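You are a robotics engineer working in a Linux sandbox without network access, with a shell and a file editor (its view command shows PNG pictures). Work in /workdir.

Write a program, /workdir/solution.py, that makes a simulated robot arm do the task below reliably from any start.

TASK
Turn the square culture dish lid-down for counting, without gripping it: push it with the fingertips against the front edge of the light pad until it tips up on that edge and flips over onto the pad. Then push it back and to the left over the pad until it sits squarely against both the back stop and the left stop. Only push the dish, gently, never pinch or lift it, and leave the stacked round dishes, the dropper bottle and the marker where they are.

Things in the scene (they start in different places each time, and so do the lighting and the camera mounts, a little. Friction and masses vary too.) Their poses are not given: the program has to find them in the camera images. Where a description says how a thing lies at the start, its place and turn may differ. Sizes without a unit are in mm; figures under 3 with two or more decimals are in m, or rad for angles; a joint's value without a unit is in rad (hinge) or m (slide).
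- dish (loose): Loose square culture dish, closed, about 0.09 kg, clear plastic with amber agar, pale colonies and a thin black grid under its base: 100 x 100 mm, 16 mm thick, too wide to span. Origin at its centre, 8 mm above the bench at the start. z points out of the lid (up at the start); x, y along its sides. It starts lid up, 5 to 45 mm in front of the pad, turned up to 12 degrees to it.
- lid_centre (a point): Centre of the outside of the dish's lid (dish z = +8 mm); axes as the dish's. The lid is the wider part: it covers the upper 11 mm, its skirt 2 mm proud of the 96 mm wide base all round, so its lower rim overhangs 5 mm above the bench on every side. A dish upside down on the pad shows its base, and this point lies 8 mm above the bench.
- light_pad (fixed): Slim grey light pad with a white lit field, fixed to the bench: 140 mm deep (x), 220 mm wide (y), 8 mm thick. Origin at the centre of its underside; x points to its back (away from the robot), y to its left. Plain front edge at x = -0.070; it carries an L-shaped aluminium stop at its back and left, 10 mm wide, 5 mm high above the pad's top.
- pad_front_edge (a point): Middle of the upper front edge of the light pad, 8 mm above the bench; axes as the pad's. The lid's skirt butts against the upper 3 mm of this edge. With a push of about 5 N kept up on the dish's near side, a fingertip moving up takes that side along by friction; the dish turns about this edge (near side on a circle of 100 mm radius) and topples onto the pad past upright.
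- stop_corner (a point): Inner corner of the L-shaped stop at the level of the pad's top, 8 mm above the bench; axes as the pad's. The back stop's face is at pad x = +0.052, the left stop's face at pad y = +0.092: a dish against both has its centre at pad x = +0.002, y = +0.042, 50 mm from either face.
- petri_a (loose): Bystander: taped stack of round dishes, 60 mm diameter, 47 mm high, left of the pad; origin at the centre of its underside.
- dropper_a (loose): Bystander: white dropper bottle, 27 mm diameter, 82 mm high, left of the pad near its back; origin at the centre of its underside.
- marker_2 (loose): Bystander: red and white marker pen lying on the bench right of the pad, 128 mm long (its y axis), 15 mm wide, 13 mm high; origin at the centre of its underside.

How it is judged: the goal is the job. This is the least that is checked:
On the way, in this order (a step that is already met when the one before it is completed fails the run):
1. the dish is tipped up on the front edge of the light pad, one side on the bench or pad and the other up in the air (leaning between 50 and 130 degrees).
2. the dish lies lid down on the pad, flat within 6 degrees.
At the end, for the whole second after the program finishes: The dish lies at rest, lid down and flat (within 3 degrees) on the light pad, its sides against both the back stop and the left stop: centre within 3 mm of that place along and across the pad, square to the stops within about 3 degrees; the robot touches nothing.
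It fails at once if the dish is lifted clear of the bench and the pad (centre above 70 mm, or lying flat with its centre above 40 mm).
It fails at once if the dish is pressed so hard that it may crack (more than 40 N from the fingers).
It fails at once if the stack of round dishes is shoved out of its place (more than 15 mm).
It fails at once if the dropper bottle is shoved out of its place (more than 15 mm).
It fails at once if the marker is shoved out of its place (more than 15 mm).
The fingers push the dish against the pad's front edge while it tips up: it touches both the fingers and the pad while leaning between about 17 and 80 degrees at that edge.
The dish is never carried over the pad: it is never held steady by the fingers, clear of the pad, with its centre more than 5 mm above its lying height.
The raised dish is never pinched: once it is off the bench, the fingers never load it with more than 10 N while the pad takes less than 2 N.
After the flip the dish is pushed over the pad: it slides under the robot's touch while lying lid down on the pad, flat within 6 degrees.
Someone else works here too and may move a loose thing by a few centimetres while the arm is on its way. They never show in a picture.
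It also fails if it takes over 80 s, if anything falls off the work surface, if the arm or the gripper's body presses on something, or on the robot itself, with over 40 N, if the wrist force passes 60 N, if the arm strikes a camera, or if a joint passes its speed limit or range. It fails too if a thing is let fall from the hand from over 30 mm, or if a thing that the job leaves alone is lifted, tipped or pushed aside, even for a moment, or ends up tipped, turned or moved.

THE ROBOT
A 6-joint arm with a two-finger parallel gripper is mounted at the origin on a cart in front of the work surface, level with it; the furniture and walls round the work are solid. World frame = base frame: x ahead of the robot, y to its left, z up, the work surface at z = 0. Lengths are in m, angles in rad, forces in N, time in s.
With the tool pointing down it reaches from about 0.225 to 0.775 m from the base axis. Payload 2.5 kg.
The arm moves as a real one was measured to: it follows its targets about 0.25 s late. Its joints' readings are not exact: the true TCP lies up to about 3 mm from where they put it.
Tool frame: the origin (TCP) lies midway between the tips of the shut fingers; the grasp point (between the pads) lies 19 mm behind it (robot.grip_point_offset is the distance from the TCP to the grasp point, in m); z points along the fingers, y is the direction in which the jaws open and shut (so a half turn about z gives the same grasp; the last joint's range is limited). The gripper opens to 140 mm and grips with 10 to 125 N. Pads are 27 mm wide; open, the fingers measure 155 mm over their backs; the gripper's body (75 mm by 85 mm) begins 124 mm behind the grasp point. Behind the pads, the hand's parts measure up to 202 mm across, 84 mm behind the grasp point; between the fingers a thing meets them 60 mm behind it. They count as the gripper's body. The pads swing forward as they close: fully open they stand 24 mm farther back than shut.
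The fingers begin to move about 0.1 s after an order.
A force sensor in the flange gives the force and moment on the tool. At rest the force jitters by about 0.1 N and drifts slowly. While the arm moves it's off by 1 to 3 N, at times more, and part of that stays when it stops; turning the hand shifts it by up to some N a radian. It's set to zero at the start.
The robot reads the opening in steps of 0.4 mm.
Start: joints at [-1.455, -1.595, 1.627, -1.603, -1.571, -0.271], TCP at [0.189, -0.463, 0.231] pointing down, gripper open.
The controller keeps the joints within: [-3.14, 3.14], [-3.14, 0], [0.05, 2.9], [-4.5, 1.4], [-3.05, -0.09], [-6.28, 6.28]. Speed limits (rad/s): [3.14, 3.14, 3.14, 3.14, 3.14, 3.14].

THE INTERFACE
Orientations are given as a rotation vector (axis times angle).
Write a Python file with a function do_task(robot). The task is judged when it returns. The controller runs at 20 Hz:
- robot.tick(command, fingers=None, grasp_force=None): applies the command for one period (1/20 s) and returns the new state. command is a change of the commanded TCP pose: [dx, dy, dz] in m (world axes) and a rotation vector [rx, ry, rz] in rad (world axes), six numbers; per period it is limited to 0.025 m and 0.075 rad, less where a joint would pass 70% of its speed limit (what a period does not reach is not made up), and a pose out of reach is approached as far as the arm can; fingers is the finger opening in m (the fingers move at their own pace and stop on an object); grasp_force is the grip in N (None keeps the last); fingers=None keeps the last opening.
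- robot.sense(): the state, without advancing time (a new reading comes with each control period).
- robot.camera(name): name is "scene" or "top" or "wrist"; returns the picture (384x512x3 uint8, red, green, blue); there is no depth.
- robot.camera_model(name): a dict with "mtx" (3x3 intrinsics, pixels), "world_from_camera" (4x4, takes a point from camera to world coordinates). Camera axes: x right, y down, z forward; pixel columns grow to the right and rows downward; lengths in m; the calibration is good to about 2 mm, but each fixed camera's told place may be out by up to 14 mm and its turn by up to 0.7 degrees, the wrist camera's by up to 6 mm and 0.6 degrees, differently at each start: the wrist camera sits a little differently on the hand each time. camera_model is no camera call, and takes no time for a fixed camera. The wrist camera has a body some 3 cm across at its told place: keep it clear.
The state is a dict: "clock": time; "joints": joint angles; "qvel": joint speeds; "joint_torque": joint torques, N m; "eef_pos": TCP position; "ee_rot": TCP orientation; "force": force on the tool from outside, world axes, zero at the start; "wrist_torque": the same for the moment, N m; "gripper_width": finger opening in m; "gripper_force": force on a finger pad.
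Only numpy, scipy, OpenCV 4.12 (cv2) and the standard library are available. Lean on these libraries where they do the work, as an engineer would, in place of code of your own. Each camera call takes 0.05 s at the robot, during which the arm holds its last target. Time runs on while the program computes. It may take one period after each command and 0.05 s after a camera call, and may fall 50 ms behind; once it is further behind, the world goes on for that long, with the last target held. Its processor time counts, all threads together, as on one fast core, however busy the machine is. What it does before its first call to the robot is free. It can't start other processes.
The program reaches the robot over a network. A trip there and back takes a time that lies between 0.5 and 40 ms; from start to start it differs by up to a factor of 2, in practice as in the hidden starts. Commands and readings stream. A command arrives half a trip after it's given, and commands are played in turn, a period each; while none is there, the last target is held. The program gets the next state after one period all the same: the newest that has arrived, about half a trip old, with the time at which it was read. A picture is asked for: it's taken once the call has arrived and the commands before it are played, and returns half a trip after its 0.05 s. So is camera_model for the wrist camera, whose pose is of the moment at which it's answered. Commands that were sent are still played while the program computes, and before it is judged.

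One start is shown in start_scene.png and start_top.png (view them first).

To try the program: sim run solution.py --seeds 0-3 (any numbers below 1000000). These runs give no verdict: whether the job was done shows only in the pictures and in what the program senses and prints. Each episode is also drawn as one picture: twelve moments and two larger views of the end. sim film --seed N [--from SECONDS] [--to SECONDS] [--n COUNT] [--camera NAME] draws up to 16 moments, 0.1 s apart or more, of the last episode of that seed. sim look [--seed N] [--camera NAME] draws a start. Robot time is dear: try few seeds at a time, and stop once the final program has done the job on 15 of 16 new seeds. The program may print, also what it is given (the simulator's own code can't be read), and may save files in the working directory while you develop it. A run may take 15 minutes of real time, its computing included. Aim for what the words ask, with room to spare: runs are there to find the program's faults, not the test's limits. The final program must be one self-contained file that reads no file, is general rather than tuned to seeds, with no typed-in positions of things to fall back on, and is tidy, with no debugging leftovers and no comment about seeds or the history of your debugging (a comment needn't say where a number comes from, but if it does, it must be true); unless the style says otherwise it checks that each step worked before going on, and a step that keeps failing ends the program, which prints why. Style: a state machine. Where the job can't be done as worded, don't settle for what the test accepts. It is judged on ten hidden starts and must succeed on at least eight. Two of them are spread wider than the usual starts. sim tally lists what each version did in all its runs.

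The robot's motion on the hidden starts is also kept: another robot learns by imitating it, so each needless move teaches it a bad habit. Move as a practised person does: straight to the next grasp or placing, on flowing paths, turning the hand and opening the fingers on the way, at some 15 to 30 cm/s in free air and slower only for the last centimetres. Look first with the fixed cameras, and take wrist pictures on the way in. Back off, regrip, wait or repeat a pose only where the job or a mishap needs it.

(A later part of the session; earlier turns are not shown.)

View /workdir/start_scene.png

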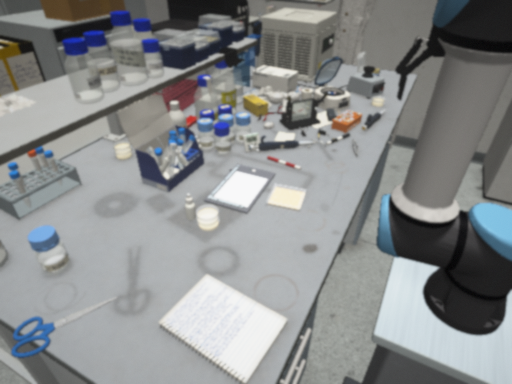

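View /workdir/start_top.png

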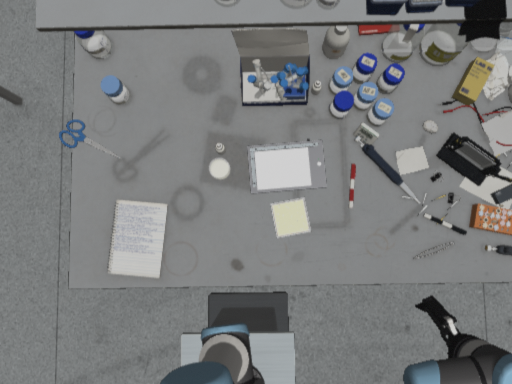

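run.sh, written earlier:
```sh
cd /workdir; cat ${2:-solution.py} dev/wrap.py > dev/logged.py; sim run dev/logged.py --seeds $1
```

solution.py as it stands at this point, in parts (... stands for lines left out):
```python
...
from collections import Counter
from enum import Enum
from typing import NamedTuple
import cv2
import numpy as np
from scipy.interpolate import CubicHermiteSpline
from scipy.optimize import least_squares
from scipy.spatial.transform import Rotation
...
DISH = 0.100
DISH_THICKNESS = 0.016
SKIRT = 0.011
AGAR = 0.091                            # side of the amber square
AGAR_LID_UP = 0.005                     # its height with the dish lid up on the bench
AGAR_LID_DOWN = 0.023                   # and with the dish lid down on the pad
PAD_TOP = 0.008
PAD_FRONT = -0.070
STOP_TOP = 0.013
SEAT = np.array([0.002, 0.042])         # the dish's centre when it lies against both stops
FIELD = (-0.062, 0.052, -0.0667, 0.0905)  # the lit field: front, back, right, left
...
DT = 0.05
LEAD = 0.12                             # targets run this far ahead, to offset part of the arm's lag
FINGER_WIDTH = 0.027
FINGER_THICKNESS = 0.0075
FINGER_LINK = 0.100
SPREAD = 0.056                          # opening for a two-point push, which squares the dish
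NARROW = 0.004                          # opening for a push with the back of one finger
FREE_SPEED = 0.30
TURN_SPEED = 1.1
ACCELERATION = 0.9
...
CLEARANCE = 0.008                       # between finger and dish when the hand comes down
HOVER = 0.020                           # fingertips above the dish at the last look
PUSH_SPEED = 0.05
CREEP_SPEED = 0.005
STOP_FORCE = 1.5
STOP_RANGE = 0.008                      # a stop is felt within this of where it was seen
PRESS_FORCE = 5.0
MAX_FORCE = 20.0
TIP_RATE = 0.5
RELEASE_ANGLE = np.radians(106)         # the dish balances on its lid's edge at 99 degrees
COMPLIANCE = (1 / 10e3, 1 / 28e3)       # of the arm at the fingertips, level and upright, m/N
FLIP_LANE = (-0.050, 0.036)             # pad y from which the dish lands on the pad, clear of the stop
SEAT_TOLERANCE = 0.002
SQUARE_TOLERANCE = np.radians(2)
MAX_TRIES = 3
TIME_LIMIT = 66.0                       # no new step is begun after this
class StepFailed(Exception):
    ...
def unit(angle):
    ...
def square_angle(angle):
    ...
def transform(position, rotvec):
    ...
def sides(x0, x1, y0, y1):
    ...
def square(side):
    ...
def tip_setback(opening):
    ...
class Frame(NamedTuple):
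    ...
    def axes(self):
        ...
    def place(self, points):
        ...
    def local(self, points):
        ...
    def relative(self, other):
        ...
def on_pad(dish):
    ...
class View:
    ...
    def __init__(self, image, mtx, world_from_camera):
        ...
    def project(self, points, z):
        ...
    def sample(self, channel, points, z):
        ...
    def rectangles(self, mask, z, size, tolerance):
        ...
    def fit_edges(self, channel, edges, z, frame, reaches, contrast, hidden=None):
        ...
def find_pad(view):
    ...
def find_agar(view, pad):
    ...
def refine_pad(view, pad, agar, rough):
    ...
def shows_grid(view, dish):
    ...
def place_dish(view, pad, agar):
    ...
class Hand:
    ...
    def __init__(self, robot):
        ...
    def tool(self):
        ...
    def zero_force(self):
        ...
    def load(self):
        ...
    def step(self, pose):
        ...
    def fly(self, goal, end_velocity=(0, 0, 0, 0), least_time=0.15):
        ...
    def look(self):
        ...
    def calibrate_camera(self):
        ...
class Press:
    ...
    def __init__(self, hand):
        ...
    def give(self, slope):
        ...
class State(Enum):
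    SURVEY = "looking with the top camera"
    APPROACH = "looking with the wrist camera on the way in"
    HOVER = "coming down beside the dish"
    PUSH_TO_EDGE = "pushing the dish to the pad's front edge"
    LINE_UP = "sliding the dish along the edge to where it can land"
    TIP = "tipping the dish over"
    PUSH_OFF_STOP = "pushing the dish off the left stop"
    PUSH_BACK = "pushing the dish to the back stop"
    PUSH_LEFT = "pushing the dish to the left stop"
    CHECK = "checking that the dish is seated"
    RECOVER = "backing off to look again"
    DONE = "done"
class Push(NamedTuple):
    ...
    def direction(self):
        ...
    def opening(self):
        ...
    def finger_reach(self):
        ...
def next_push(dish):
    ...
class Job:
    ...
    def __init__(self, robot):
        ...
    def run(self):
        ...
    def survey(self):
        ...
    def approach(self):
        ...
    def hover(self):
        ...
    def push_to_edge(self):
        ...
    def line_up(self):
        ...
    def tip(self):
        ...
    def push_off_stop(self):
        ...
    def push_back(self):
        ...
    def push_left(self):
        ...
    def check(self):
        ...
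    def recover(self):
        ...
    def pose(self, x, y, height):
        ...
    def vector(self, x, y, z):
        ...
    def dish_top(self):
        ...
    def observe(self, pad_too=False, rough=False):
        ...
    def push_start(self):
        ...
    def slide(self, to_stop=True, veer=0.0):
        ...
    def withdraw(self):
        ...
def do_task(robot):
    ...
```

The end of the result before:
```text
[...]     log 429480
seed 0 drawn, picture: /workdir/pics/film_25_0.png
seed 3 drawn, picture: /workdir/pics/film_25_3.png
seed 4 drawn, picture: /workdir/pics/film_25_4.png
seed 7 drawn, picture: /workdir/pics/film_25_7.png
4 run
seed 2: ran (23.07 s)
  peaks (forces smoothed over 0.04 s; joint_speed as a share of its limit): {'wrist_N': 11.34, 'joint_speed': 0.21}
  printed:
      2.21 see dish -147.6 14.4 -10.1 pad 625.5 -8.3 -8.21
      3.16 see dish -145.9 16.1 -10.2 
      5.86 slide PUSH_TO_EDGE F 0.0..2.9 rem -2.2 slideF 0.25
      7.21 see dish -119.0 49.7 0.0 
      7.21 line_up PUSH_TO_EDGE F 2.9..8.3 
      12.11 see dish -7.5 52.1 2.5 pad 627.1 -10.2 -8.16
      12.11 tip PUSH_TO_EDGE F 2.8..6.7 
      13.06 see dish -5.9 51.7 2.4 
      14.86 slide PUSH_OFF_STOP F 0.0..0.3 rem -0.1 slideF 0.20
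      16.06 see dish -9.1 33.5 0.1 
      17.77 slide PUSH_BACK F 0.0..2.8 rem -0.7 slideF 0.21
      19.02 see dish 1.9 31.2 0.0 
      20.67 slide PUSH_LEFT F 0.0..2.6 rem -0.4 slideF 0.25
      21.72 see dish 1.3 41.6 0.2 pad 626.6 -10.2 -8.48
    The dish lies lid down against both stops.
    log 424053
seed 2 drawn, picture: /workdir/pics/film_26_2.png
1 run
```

```bash
cd /workdir; (cat solution.py; cat <<'E'
_app=Job.approach
def _a(self):
    r=_app(self); k=int(abs(self.robot.camera_model('top')['world_from_camera'][0,3])*1e6)
    d={410195:(.04,0,0),414547:(-.04,.01,.1),430768:(.02,-.04,-.1)}[k]
    self.dish=Frame(*(np.array(self.dish)+d)); return r
Job.approach=_a
E
) > dev/hard.py; sh dev/run.sh 1,5,6 dev/hard.py
(cat solution.py; cat <<'E'
_g=Press.give; _n=[0]
def _give(self,slope):
    r=_g(self,slope)
    if slope>.5 and _n[0]==0: self.bad=True; _n[0]=1
    if getattr(self,'bad',0): self.offset+=.001
    return r
Press.give=_give
E
) > dev/hard2.py; sh dev/run.sh 3 dev/hard2.py; sim tally | tail -8
```

```text
seed 1: ran (19.77 s)
  peaks (forces smoothed over 0.04 s; joint_speed as a share of its limit): {'wrist_N': 9.64, 'joint_speed': 0.2}
  printed:
      2.31 see dish -156.0 2.7 -1.9 pad 646.6 33.3 11.25
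      3.26 see dish -154.7 3.5 -2.1 
      4.06 see dish -154.7 4.0 -2.1 
      6.66 slide PUSH_TO_EDGE F 0.0..3.8 rem -2.4 slideF 0.33
      11.51 see dish -10.8 6.9 0.0 pad 647.8 32.0 11.19
      11.51 tip PUSH_TO_EDGE F 3.4..7.9 
      12.16 see dish -11.0 7.3 0.0 
      14.06 slide PUSH_BACK F 0.0..1.9 rem -1.5 slideF 0.24
      15.31 see dish 2.4 5.7 0.0 
      17.37 slide PUSH_LEFT F 0.0..1.6 rem 0.1 slideF 0.36
      18.42 see dish 1.4 41.1 0.1 pad 648.7 32.3 11.15
    The dish lies lid down against both stops.
    log 430768
seed 5: ran (19.67 s)
  peaks (forces smoothed over 0.04 s; joint_speed as a share of its limit): {'wrist_N': 8.59, 'joint_speed': 0.2}
  printed:
      1.96 see dish -164.1 1.1 -10.4 pad 586.6 -20.1 -3.76
      2.86 see dish -161.4 3.1 -10.4 
      3.66 see dish -161.1 3.7 -10.5 
      6.76 slide PUSH_TO_EDGE F 0.0..2.6 rem -2.4 slideF 0.30
      11.61 see dish -10.5 13.9 -0.0 pad 588.1 -21.6 -3.75
      11.61 tip PUSH_TO_EDGE F 3.5..6.8 
      12.26 see dish -11.0 14.6 0.1 
      14.06 slide PUSH_BACK F 0.0..2.5 rem -1.0 slideF 0.21
      15.31 see dish 2.0 12.8 0.1 
      17.26 slide PUSH_LEFT F 0.0..2.4 rem -0.1 slideF 0.34
      18.31 see dish 1.2 41.0 0.2 pad 589.5 -21.5 -4.00
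    The dish lies lid down against both stops.
    log 410195
seed 6: ran (18.92 s)
  peaks (forces smoothed over 0.04 s; joint_speed as a share of its limit): {'wrist_N': 9.98, 'joint_speed': 0.23}
  printed:
      1.81 see dish -135.9 10.9 -3.9 pad 566.0 -48.5 -2.05
      2.81 see dish -145.3 12.6 -3.9 
      3.61 see dish -134.3 11.4 -3.9 
      5.96 slide PUSH_TO_EDGE F 0.0..3.7 rem -2.7 slideF 0.28
      10.81 see dish -11.2 16.0 -0.1 pad 567.1 -49.7 -2.02
      10.81 tip PUSH_TO_EDGE F 3.3..7.9 
      11.46 see dish -11.3 16.3 -0.1 
      13.42 slide PUSH_BACK F 0.0..1.8 rem -1.7 slideF 0.21
      14.67 see dish 2.6 14.7 -0.1 
      16.52 slide PUSH_LEFT F 0.0..1.8 rem 0.2 slideF 0.30
      17.57 see dish 1.6 41.2 0.1 pad 568.0 -49.7 -2.18
    The dish lies lid down against both stops.
    log 414547
seed 1 drawn, picture: /workdir/pics/film_29_1.png
seed 5 drawn, picture: /workdir/pics/film_29_5.png
seed 6 drawn, picture: /workdir/pics/film_29_6.png
3 run
seed 3: ran (18.86 s)
  peaks (forces smoothed over 0.04 s; joint_speed as a share of its limit): {'wrist_N': 6.81, 'joint_speed': 0.24}
  printed:
      1.91 see dish -163.1 2.8 -7.8 pad 634.5 -70.6 2.66
      2.91 see dish -160.8 3.4 -7.8 
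      5.86 slide PUSH_TO_EDGE F 0.0..2.0 rem -2.3 slideF 0.33
      10.71 see dish -9.9 11.9 -0.1 pad 635.6 -72.1 2.61
      10.71 tip PUSH_TO_EDGE F 4.0..6.0 
      11.36 see dish -10.2 12.2 -0.1 
      13.26 slide PUSH_BACK F 0.0..2.4 rem -1.5 slideF 0.20
      14.51 see dish 2.3 10.7 -0.2 
      16.46 slide PUSH_LEFT F 0.0..2.2 rem 0.1 slideF 0.35
      17.51 see dish 1.5 41.3 0.1 pad 636.4 -72.0 2.48
    The dish lies lid down against both stops.
    log 438373
seed 3 drawn, picture: /workdir/pics/film_30_3.png
1 run
version 5, dev/logged.py: 2 runs, on seeds 0-1; peak wrist force 13 N, highest fall 20 mm, largest shift of a thing to be left alone 0 mm
version 6, dev/logged.py: 6 runs, on seeds 2-7; peak wrist force 9 N, highest fall 20 mm, largest shift of a thing to be left alone 0 mm
version 7, dev/logged.py: 5 runs, on seeds 0,2-4,7; peak wrist force 33 N, highest fall 20 mm, largest shift of a thing to be left alone 0 mm
version 8, dev/logged.py: 4 runs, on seeds 0,3-4,7; peak wrist force 10 N, highest fall 18 mm, largest shift of a thing to be left alone 0 mm
version 9, dev/logged.py: 1 runs, on seeds 2; peak wrist force 11 N, highest fall 14 mm, largest shift of a thing to be left alone 0 mm
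version 10, dev/logged.py: 3 runs, on seeds 1,5-6; peak wrist force 10 N, highest fall 18 mm, largest shift of a thing to be left alone 0 mm
version 11, dev/logged.py: 1 runs, on seeds 3; peak wrist force 7 N, highest fall 15 mm, largest shift of a thing to be left alone 0 mm
The program as it stands hasn't run.
```

```bash
cd /workdir; sed -i 's/np.radians(106)/np.radians(104)/' solution.py
(cat solution.py; cat <<'E'
_gv=Press.give; _once=[0]
def _give(self,slope):
    r=_gv(self,slope)
    if slope>.5 and _once[0]==0: self.bad=True; _once[0]=1
    if getattr(self,'bad',0): self.offset+=.001
    return r
Press.give=_give
E
) > dev/hard2.py; sh dev/run.sh 3 dev/hard2.py; sim tally | tail -2
```

```bash
cd /workdir; sed -n 1,60p solution.py; echo ...; sed -n '/^class State/,$p' solution.py; awk 'length>120' solution.py
```

```text
seed 3: ran (24.57 s)
  peaks (forces smoothed over 0.04 s; joint_speed as a share of its limit): {'wrist_N': 6.81, 'joint_speed': 0.24}
  printed:
      1.91 see dish -163.1 2.8 -7.8 pad 634.5 -70.6 2.66
      2.91 see dish -160.8 3.4 -7.8 
      5.86 slide PUSH_TO_EDGE F 0.0..2.0 rem -2.3 slideF 0.33
      8.01 tip PUSH_TO_EDGE F 4.0..6.0 
    While tipping the dish over: the dish slipped off the fingertips.
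      9.01 see dish -122.4 11.2 0.4 pad 636.1 -71.1 2.76
      10.21 see dish -121.6 12.1 0.3 
      11.66 slide PUSH_TO_EDGE F 0.0..1.5 rem -0.8 slideF 0.10
      16.46 see dish -9.9 12.3 -0.0 pad 635.6 -72.1 2.62
      16.46 tip PUSH_TO_EDGE F 4.1..6.0 
      17.11 see dish -10.0 12.5 -0.0 
      19.01 slide PUSH_BACK F 0.0..2.5 rem -1.5 slideF 0.20
      20.26 see dish 2.3 11.0 -0.2 
      22.17 slide PUSH_LEFT F 0.0..1.5 rem 0.3 slideF 0.35
      23.22 see dish 1.5 41.3 0.1 pad 636.5 -72.0 2.49
    The dish lies lid down against both stops.
    log 438373
seed 3 drawn, picture: /workdir/pics/film_31_3.png
1 run
version 12, dev/logged.py: 1 runs, on seeds 3; peak wrist force 7 N, highest fall 20 mm, largest shift of a thing to be left alone 0 mm
The program as it stands hasn't run.
```

```text
"""Flip a square culture dish over the light pad's front edge and seat it against both stops.

The fixed top camera finds the pad and the dish; wrist pictures on the way in refine them. Two
fingertips push the dish against the pad's edge and, keeping up a light push, take its near side
over an arc until it topples. It is then pushed to the back stop and along it to the left stop.

Units are m, rad, N and s. Motions are planned in the pad's frame: x to its back, y to its left.
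"""
from collections import Counter
from enum import Enum
from typing import NamedTuple

import cv2
import numpy as np
from scipy.interpolate import CubicHermiteSpline
from scipy.optimize import least_squares
from scipy.spatial.transform import Rotation

# The dish and the pad.
DISH = 0.100
DISH_THICKNESS = 0.016
SKIRT = 0.011
AGAR = 0.091                            # side of the amber square
AGAR_LID_UP = 0.005                     # its height with the dish lid up on the bench
AGAR_LID_DOWN = 0.023                   # and with the dish lid down on the pad
PAD_TOP = 0.008
PAD_FRONT = -0.070
STOP_TOP = 0.013
SEAT = np.array([0.002, 0.042])         # the dish's centre when it lies against both stops
FIELD = (-0.062, 0.052, -0.0667, 0.0905)  # the lit field: front, back, right, left

# The hand.
DT = 0.05
LEAD = 0.12                             # targets run this far ahead, to offset part of the arm's lag
FINGER_WIDTH = 0.027
FINGER_THICKNESS = 0.0075
FINGER_LINK = 0.100
SPREAD = 0.056                          # opening for a two-point push, which squares the dish
NARROW = 0.004                          # opening for a push with the back of one finger
FREE_SPEED = 0.30
TURN_SPEED = 1.1
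ACCELERATION = 0.9

# Pushing and tipping.
CLEARANCE = 0.008                       # between finger and dish when the hand comes down
HOVER = 0.020                           # fingertips above the dish at the last look
PUSH_SPEED = 0.05
CREEP_SPEED = 0.005
STOP_FORCE = 1.5
STOP_RANGE = 0.008                      # a stop is felt within this of where it was seen
PRESS_FORCE = 5.0
MAX_FORCE = 20.0
TIP_RATE = 0.5
RELEASE_ANGLE = np.radians(104)         # the dish balances on its lid's edge at 99 degrees
COMPLIANCE = (1 / 10e3, 1 / 28e3)       # of the arm at the fingertips, level and upright, m/N
FLIP_LANE = (-0.050, 0.036)             # pad y from which the dish lands on the pad, clear of the stop
SEAT_TOLERANCE = 0.002
SQUARE_TOLERANCE = np.radians(2)
MAX_TRIES = 3
TIME_LIMIT = 66.0                       # no new step is begun after this
...
class State(Enum):
    SURVEY = "looking with the top camera"
    APPROACH = "looking with the wrist camera on the way in"
    HOVER = "coming down beside the dish"
    PUSH_TO_EDGE = "pushing the dish to the pad's front edge"
    LINE_UP = "sliding the dish along the edge to where it can land"
    TIP = "tipping the dish over"
    PUSH_OFF_STOP = "pushing the dish off the left stop"
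    PUSH_BACK = "pushing the dish to the back stop"
    PUSH_LEFT = "pushing the dish to the left stop"
    CHECK = "checking that the dish is seated"
    RECOVER = "backing off to look again"
    DONE = "done"


class Push(NamedTuple):
    """A straight push along one of the pad's axes."""
    state: State
    axis: int      # 0 along the pad's x, 1 along its y
    sign: int
    goal: float    # where the dish's centre is to end on that axis
    height: float  # of the fingertips

    @property
    def direction(self):
        return self.sign * np.eye(2)[self.axis]

    @property
    def opening(self):
        return (SPREAD, NARROW)[self.axis]

    @property
    def finger_reach(self):
        """From the TCP to the part of the fingers that pushes."""
        return (FINGER_WIDTH / 2, NARROW / 2 + FINGER_THICKNESS)[self.axis]


def next_push(dish):
    """The push that a dish in this place needs next."""
    if not on_pad(dish):
        return Push(State.PUSH_TO_EDGE, 0, 1, PAD_FRONT - DISH / 2, PAD_TOP)
    short = SEAT - dish[:2]
    if short[1] < -SEAT_TOLERANCE:  # it has landed on top of the left stop
        return Push(State.PUSH_OFF_STOP, 1, -1, SEAT[1] - 0.010, STOP_TOP + 0.004)
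    if short[0] > SEAT_TOLERANCE or abs(dish.yaw) > SQUARE_TOLERANCE:
        return Push(State.PUSH_BACK, 0, 1, SEAT[0], PAD_TOP + SKIRT / 2)
    return Push(State.PUSH_LEFT, 1, 1, SEAT[1], PAD_TOP + SKIRT / 2)


class Job:
    """The state machine. Each state's method does one step, checks it and returns the next state."""

    def __init__(self, robot):
        self.robot, self.hand = robot, Hand(robot)
        self.pad = None   # in the world
        self.dish = None  # in the pad's frame
        self.push = None  # the push in hand

    def run(self):
        state, tries = State.SURVEY, Counter()
        trouble = "it did not have the wanted result"
        while state is not State.DONE:
            tries[state] += 1
            if tries[state] > MAX_TRIES * (5 if state is State.HOVER else 1):
                print(f"Giving up: {state.value} keeps failing ({trouble}).")
                return
            if self.hand.state["clock"] > TIME_LIMIT:
                print(f"Giving up: no time is left for {state.value} ({trouble}).")
                return
            try:
                state = getattr(self, state.name.lower())()
            except StepFailed as failure:
                trouble = str(failure)
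                print(f"While {state.value}: {trouble}.")
                if state is not State.SURVEY:
                    self.withdraw()
                    state = State.RECOVER
        print("The dish lies lid down against both stops.")

    # States

    def survey(self):
        model = self.robot.camera_model("top")
        view = View(self.robot.camera("top"), model["mtx"], model["world_from_camera"])
        self.pad = find_pad(view)
        self.dish = place_dish(view, self.pad, find_agar(view, self.pad))
        self.hand.calibrate_camera()
        return State.APPROACH

    def approach(self):
        """Sweep in past a place from which the wrist camera sees both the dish and the lit field."""
        self.hand.opening = SPREAD
        self.hand.fly(self.pose(PAD_FRONT - 0.098, self.dish.y - 0.12, 0.19), self.vector(0, 0.22, -0.09))
        self.observe(pad_too=True, rough=True)
        return State.HOVER

    def hover(self):
        """Come in above the start of the next push; look, and go on only if the dish is still there."""
        self.push = next_push(self.dish)
        self.hand.opening = self.push.opening
        start = self.push_start()
        self.hand.fly(self.pose(*start, self.dish_top() + HOVER), self.vector(0, 0, -0.09))
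        self.observe()
        if next_push(self.dish) != self.push or np.linalg.norm(self.push_start() - start) > 1.5 * CLEARANCE:
            return State.HOVER
        return self.push.state

    def push_to_edge(self):
        self.slide()
        return State.TIP if FLIP_LANE[0] <= self.dish.y <= FLIP_LANE[1] else State.LINE_UP

    def line_up(self):
        """Take the dish sideways by the fingertips' friction, which is greater than the edge's."""
        hand = self.hand
        shift = np.clip(self.dish.y, FLIP_LANE[0] + 0.008, FLIP_LANE[1] - 0.008) - self.dish.y
        start, press = hand.pose, Press(hand)
        for phase in np.linspace(0, np.pi, round((0.5 + abs(shift) / 0.03) / DT)):
            hand.step(start + self.vector(-press.give(0.0), shift * (1 - np.cos(phase)) / 2, 0))
        self.observe()
        if not FLIP_LANE[0] <= self.dish.y <= FLIP_LANE[1]:
            raise StepFailed("the dish did not come along")
        return State.TIP

    def tip(self):
        """Take the near side over an arc about the pad's edge, holding the push by the arc's radius."""
        hand = self.hand
        pivot = hand.pose + self.vector(DISH, 0, 0)
        press, angle, rate = Press(hand), 0.0, 0.0
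        while angle < RELEASE_ANGLE:
            rate = min(TIP_RATE, rate + 0.6 * DT)
            angle += rate * DT
            radius = DISH + press.give(angle)
            # Past upright the dish rolls on to its lid's edge, and its rim rises under the fingertips.
            rise = SKIRT * max(0.0, -np.cos(angle))
            hand.step(pivot + self.vector(-radius * np.cos(angle), 0, radius * np.sin(angle) + rise))
        hand.fly(hand.pose + self.vector(-0.012, 0, 0.012), self.vector(-0.05, 0, -0.03), least_time=0.75)
        self.observe(pad_too=True)
        if not on_pad(self.dish):
            raise StepFailed("the dish fell back on to the bench")
        return State.HOVER

    def push_off_stop(self):
        self.slide(to_stop=False)
        self.withdraw()
        return State.HOVER

    def push_back(self):
        self.slide()
        self.withdraw()
        return State.HOVER

    def push_left(self):
        self.slide(veer=0.04)  # a little towards the back stop, so that the dish keeps against it
        self.withdraw()
        return State.CHECK

    def check(self):
        y = self.pad.local(self.hand.pose[:2])[1]
        self.hand.fly(self.pose(PAD_FRONT + 0.02, y, 0.09))
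        self.observe(pad_too=True)
        if np.abs(SEAT - self.dish[:2]).max() <= SEAT_TOLERANCE and abs(self.dish.yaw) <= SQUARE_TOLERANCE:
            return State.DONE
        print("The dish is not yet against both stops.")
        return State.HOVER

    def recover(self):
        self.hand.fly(self.pose(PAD_FRONT - 0.06, self.dish.y - 0.10, 0.21))
        self.observe(pad_too=True, rough=True)
        return State.HOVER

    # Parts of steps

    def pose(self, x, y, height):
        """The hand's pose, square to the pad, with the fingertips at this place of the pad's frame."""
        return np.r_[self.pad.place([x, y]), height - tip_setback(self.hand.opening), self.pad.yaw]

    def vector(self, x, y, z):
        """A move or a velocity of the hand, given along the pad's axes."""
        return np.r_[np.array([x, y]) @ self.pad.axes, z, 0]

    def dish_top(self):
        return DISH_THICKNESS + PAD_TOP * on_pad(self.dish)

    def observe(self, pad_too=False, rough=False):
        """Find the dish in a wrist picture; the pad too where it is in view."""
        view = self.hand.look()
        agar = find_agar(view, self.pad)
        if pad_too:
            self.pad = refine_pad(view, self.pad, agar, rough)
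        self.dish = place_dish(view, self.pad, agar)

    def push_start(self):
        """Where the TCP comes down for the push: clear of the middle of the side to be pushed."""
        push = self.push
        start = self.dish.place(-DISH / 2 * push.direction)
        protrusion = DISH / 2 * abs(np.sin(self.dish.yaw))
        return start - (protrusion + CLEARANCE + push.finger_reach) * push.direction

    def slide(self, to_stop=True, veer=0.0):
        """Come down beside the dish and push it to the goal; a stop is felt for at a creep."""
        hand, push = self.hand, self.push
        heading = self.vector(*(push.direction + [veer, 0]), 0)
        end = push.sign * push.goal - DISH / 2 - push.finger_reach
        squaring = 0.010 + DISH * abs(np.sin(self.dish.yaw))  # from here on a corner may meet the stop
        speed = PUSH_SPEED / 2
        hand.fly(self.pose(*self.push_start(), push.height), speed * heading)
        hand.zero_force()
        while True:
            place = self.pad.local(hand.pose[:2])
            remaining = end - place @ push.direction
            if hand.load() > (STOP_FORCE if remaining < 0.003 else PRESS_FORCE):
                if remaining > STOP_RANGE:
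                    raise StepFailed(f"the dish is blocked {remaining * 1000:.0f} mm short")
                break
            if remaining < 0 and not to_stop:
                break
            if remaining < -STOP_RANGE:
                raise StepFailed("no stop is felt where it should be")
            limit = PUSH_SPEED if remaining > squaring else PUSH_SPEED / 2
            speed = min(speed + 0.01, limit, max(3.0 * remaining, CREEP_SPEED))
            hand.step(hand.pose + speed * DT * heading)
        place[push.axis] = push.goal  # across the push, the dish has lined up with the hand
        self.dish = Frame(*place, 0.0)

    def withdraw(self):
        """Ease off the dish first, so as not to take its side along, then rise above it."""
        hand = self.hand
        height = self.dish_top() + 0.010 - tip_setback(hand.opening)
        if self.push is not None and hand.pose[2] < height:
            back = -self.vector(*self.push.direction, 0)
            for distance in (0.0005, 0.001):
                hand.step(hand.pose + distance * back)
            hand.fly(hand.pose + 0.003 * back + [0, 0, height - hand.pose[2], 0], self.vector(0, 0, 0.11))


def do_task(robot):
    Job(robot).run()
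```

```bash
cd /workdir; python3 - <<'E'
import sys,pickle,glob; sys.path[:0]=['.','dev']
from solution import *
out=[]
for f in sorted(glob.glob('dev/g_*.pkl')):
    d=pickle.load(open(f,'rb')); row=[]
    for n in('top','scene'):
        v=View(d[n][0],d[n][1]['mtx'],d[n][1]['world_from_camera'])
        try: pad=find_pad(v); print(n,np.round(pad,3),np.round(place_dish(v,pad,find_agar(v,pad)),3))
        except StepFailed as e: print(n,e)
        im=cv2.resize(d[n][0],None,fx=1.75,fy=1.75,interpolation=cv2.INTER_CUBIC)
        for (x,z),c in (((.80,.30),(255,0,0)),((.80,.27),(0,255,0))):
            for p in v.project(np.c_[np.full(16,x),np.linspace(-.45,.35,16)],z): cv2.circle(im,tuple(np.int32(p*1.75).tolist()),2,c,-1)
        row.append(im[:330])
    out.append(np.hstack(row))
cv2.imwrite('dev/o.png',np.vstack(out)[...,::-1])
E
```

View /workdir/dev/o.png

```text
top [ 0.637 -0.082  0.043] [-0.163  0.003 -0.141]
scene [ 0.641 -0.067  0.046] [-0.163  0.002 -0.132]
top [ 0.638 -0.004 -0.165] [-0.149  0.014 -0.179]
scene [ 0.612  0.017 -0.164] [-0.143  0.009 -0.185]
top [ 0.63   0.06  -0.201] [-0.142  0.022  0.088]
scene [ 0.612  0.057 -0.207] [-0.139  0.016  0.092]
top [0.638 0.051 0.18 ] [-0.155  0.002 -0.034]
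scene [0.649 0.043 0.179] [-0.153 -0.001 -0.034]
```

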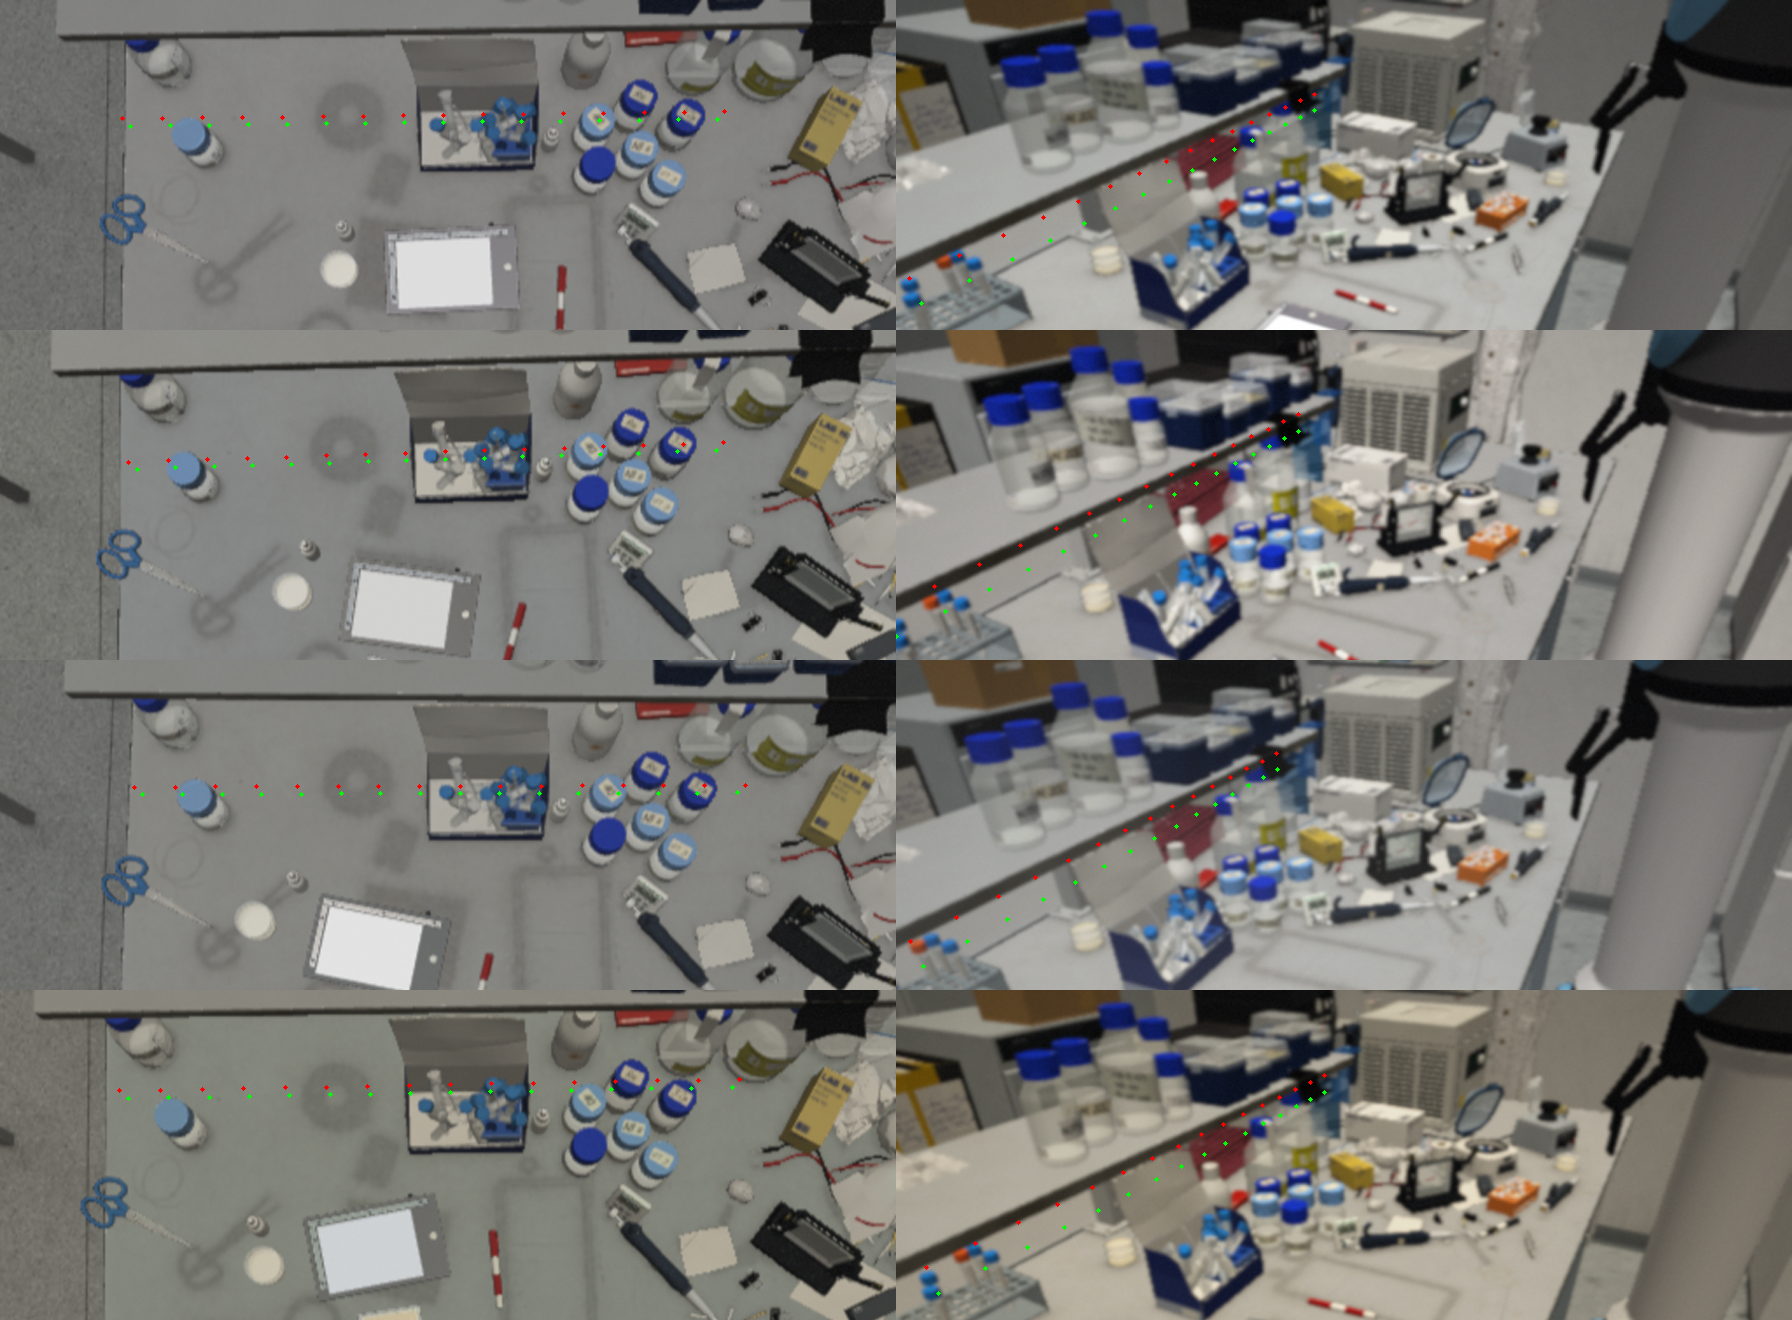

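```bash
cd /workdir; python3 - <<'E'
s=open('solution.py').read()
def rep(a,b):
    global s
    assert s.count(a)==1,a
    s=s.replace(a,b)
rep("from enum import Enum\n","from enum import Enum\nfrom itertools import cycle\n")
rep('''        self.pad = None   # in the world''','''        self.fixed_cameras = cycle(("top", "scene"))
        self.pad = None   # in the world''')
rep('''    def survey(self):
        model = self.robot.camera_model("top")
        view = View(self.robot.camera("top"), model''','''    def survey(self):
        """Find the pad and the dish with a fixed camera; a further try uses the other one."""
        name = next(self.fixed_cameras)
        model = self.robot.camera_model(name)
        view = View(self.robot.camera(name), model''')
rep("looking with the top camera","looking with a fixed camera")
rep("The fixed top camera finds the pad and the dish; wrist pictures on the way in refine them. Two","A fixed camera finds the pad and the dish, and wrist pictures on the way in refine them. Two")
rep('''        print("The dish lies lid down against both stops.")''','''        x, y = 1000 * (self.dish[:2] - SEAT)
        print(f"The dish lies lid down against both stops: seen {x:+.1f}, {y:+.1f} mm from its place, "
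              f"turned {np.degrees(self.dish.yaw):+.1f} degrees.")''')
rep("FIELD = (-0.062, 0.052, -0.0667, 0.0905)  # the lit field: front, back, right, left","# The lit field's front, back, right and left sides, as measured in wrist pictures.\nFIELD = (-0.062, 0.052, -0.0667, 0.0905)")
rep("STOP_FORCE = 1.5\n","STOP_FORCE = 1.5                        # well above the dish's sliding friction\n")
rep("PRESS_FORCE = 5.0\n","PRESS_FORCE = 5.0                       # kept up while the dish is against the pad's edge\n")
rep('''        hand.fly(hand.pose + self.vector(-0.012''','''        # Lift off and turn back towards the front while the dish topples and settles.
        hand.fly(hand.pose + self.vector(-0.012''')
rep('''    def check(self):
''','''    def check(self):
        """Leave the dish, up and to the front, and look at it from there."""
''')
rep('''    def recover(self):
''','''    def recover(self):
        """Rise to where the wrist camera sees the dish, on the bench or on the pad, and start from that."""
''')
open('solution.py','w').write(s)
E
python3 -m pyflakes solution.py 2>&1 | head; sim run solution.py --seeds 1000-1007
```

```text
seed 1000: ran (18.17 s)
  peaks (forces smoothed over 0.04 s; joint_speed as a share of its limit): {'wrist_N': 10.12, 'joint_speed': 0.21}
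  printed:
    The dish lies lid down against both stops: seen -0.9, -0.5 mm from its place, turned +0.3 degrees.
seed 1001: ran (19.72 s)
  peaks (forces smoothed over 0.04 s; joint_speed as a share of its limit): {'wrist_N': 7.59, 'joint_speed': 0.27}
  printed:
    The dish lies lid down against both stops: seen -0.4, -0.7 mm from its place, turned +0.2 degrees.
seed 1002: ran (19.12 s)
  peaks (forces smoothed over 0.04 s; joint_speed as a share of its limit): {'wrist_N': 9.92, 'joint_speed': 0.25}
  printed:
    The dish lies lid down against both stops: seen -0.0, -0.5 mm from its place, turned +0.1 degrees.
seed 1003: ran (17.57 s)
  peaks (forces smoothed over 0.04 s; joint_speed as a share of its limit): {'wrist_N': 8.4, 'joint_speed': 0.24}
  printed:
    The dish lies lid down against both stops: seen -0.5, -0.6 mm from its place, turned +0.2 degrees.
seed 1004: ran (18.36 s)
  peaks (forces smoothed over 0.04 s; joint_speed as a share of its limit): {'wrist_N': 7.36, 'joint_speed': 0.24}
  printed:
    The dish lies lid down against both stops: seen -0.3, -0.8 mm from its place, turned +0.2 degrees.
seed 1005: ran (17.41 s)
  peaks (forces smoothed over 0.04 s; joint_speed as a share of its limit): {'wrist_N': 8.47, 'joint_speed': 0.21}
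  printed:
    The dish lies lid down against both stops: seen -0.4, -0.5 mm from its place, turned +0.2 degrees.
seed 1006: ran (17.62 s)
  peaks (forces smoothed over 0.04 s; joint_speed as a share of its limit): {'wrist_N': 8.48, 'joint_speed': 0.22}
  printed:
    The dish lies lid down against both stops: seen -0.8, -0.8 mm from its place, turned +0.2 degrees.
seed 1007: ran (17.72 s)
  peaks (forces smoothed over 0.04 s; joint_speed as a share of its limit): {'wrist_N': 8.56, 'joint_speed': 0.21}
  printed:
    The dish lies lid down against both stops: seen -0.7, -0.9 mm from its place, turned +0.2 degrees.
seed 1000 drawn, picture: /workdir/pics/film_39_1000.png
seed 1001 drawn, picture: /workdir/pics/film_39_1001.png
seed 1002 drawn, picture: /workdir/pics/film_39_1002.png
seed 1003 drawn, picture: /workdir/pics/film_39_1003.png
seed 1004 drawn, picture: /workdir/pics/film_39_1004.png
seed 1005 drawn, picture: /workdir/pics/film_39_1005.png
seed 1006 drawn, picture: /workdir/pics/film_39_1006.png
seed 1007 drawn, picture: /workdir/pics/film_39_1007.png
8 run
```

```bash
cd /workdir; sim run solution.py --seeds 1008-1015 | grep -v drawn; sim tally | tail -2
```

View /workdir/pics/film_39_1001.png

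```text
seed 1008: ran (18.17 s)
  peaks (forces smoothed over 0.04 s; joint_speed as a share of its limit): {'wrist_N': 7.26, 'joint_speed': 0.25}
  printed:
    The dish lies lid down against both stops: seen -0.5, -0.8 mm from its place, turned +0.2 degrees.
seed 1009: ran (18.32 s)
  peaks (forces smoothed over 0.04 s; joint_speed as a share of its limit): {'wrist_N': 7.85, 'joint_speed': 0.23}
  printed:
    The dish lies lid down against both stops: seen -0.4, -0.7 mm from its place, turned +0.1 degrees.
seed 1010: ran (17.56 s)
  peaks (forces smoothed over 0.04 s; joint_speed as a share of its limit): {'wrist_N': 9.5, 'joint_speed': 0.24}
  printed:
    The dish lies lid down against both stops: seen -0.6, -0.5 mm from its place, turned +0.4 degrees.
seed 1011: ran (19.22 s)
  peaks (forces smoothed over 0.04 s; joint_speed as a share of its limit): {'wrist_N': 7.69, 'joint_speed': 0.21}
  printed:
    The dish lies lid down against both stops: seen -0.8, -0.8 mm from its place, turned +0.3 degrees.
seed 1012: ran (18.31 s)
  peaks (forces smoothed over 0.04 s; joint_speed as a share of its limit): {'wrist_N': 6.99, 'joint_speed': 0.25}
  printed:
    The dish lies lid down against both stops: seen -0.6, -0.6 mm from its place, turned +0.2 degrees.
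seed 1013: ran (18.42 s)
  peaks (forces smoothed over 0.04 s; joint_speed as a share of its limit): {'wrist_N': 8.45, 'joint_speed': 0.22}
  printed:
    The dish lies lid down against both stops: seen -0.8, -0.9 mm from its place, turned +0.3 degrees.
seed 1014: ran (18.62 s)
  peaks (forces smoothed over 0.04 s; joint_speed as a share of its limit): {'wrist_N': 7.44, 'joint_speed': 0.27}
  printed:
    The dish lies lid down against both stops: seen -0.5, -0.5 mm from its place, turned +0.1 degrees.
seed 1015: ran (19.07 s)
  peaks (forces smoothed over 0.04 s; joint_speed as a share of its limit): {'wrist_N': 7.36, 'joint_speed': 0.22}
  printed:
    The dish lies lid down against both stops: seen -0.7, -0.7 mm from its place, turned +0.1 degrees.
8 run
version 12, dev/logged.py: 1 runs, on seeds 3; peak wrist force 7 N, highest fall 20 mm, largest shift of a thing to be left alone 0 mm
version 13, solution.py as it stands: 16 runs, on seeds 1000-1015; peak wrist force 10 N, highest fall 20 mm, largest shift of a thing to be left alone 0 mm
```

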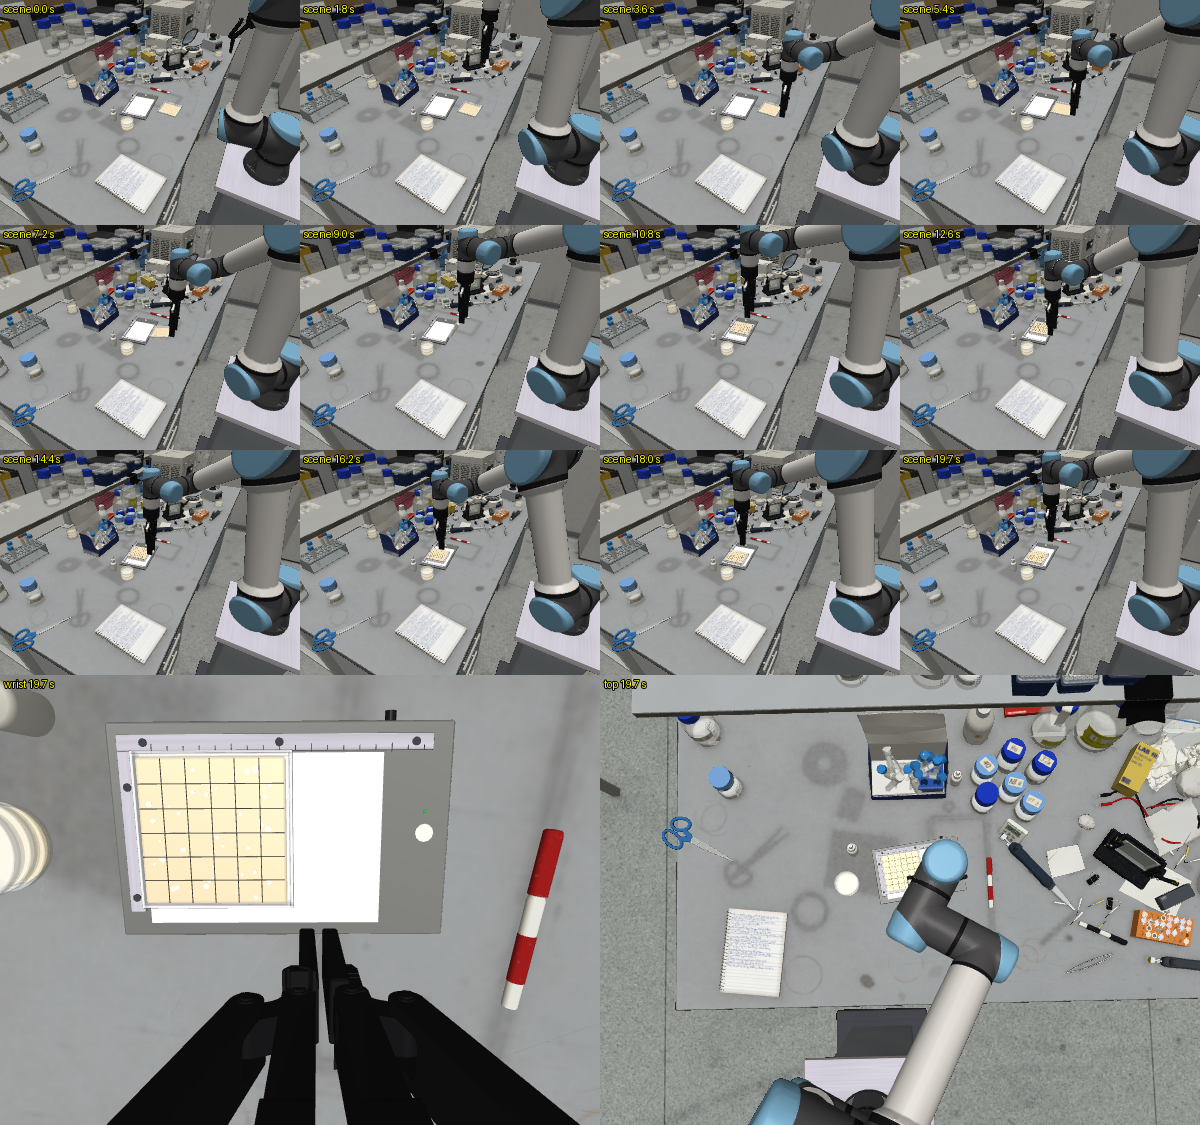

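```bash
cd /workdir; python3 -c "
import cv2,glob,numpy as np
I=[cv2.imread(glob.glob(f'pics/film_*_{s}.png')[0])[690:960,70:490] for s in range(1000,1016)]
cv2.imwrite('dev/o.png',np.vstack([np.hstack(I[k:k+4]) for k in range(0,16,4)]))"; grep -niE "seed|debug|open\(|pickle" solution.py; wc -l solution.py
```

View /workdir/dev/o.png

```text
601 solution.py
```

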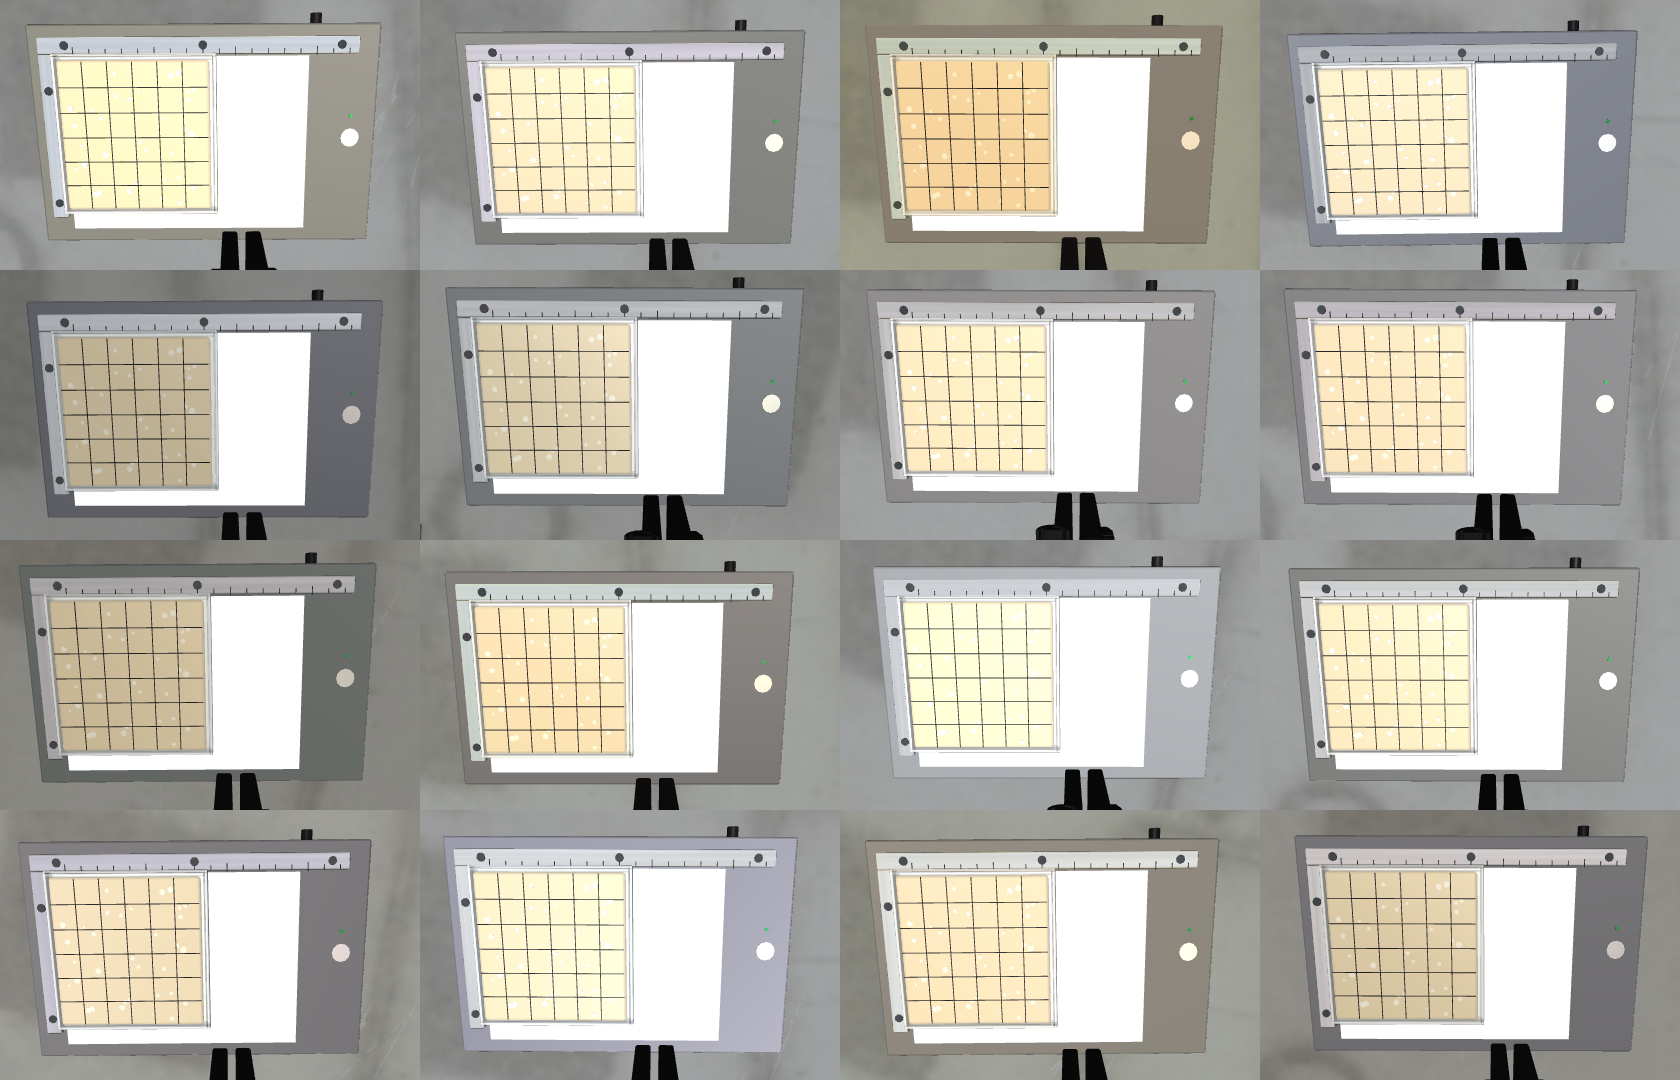

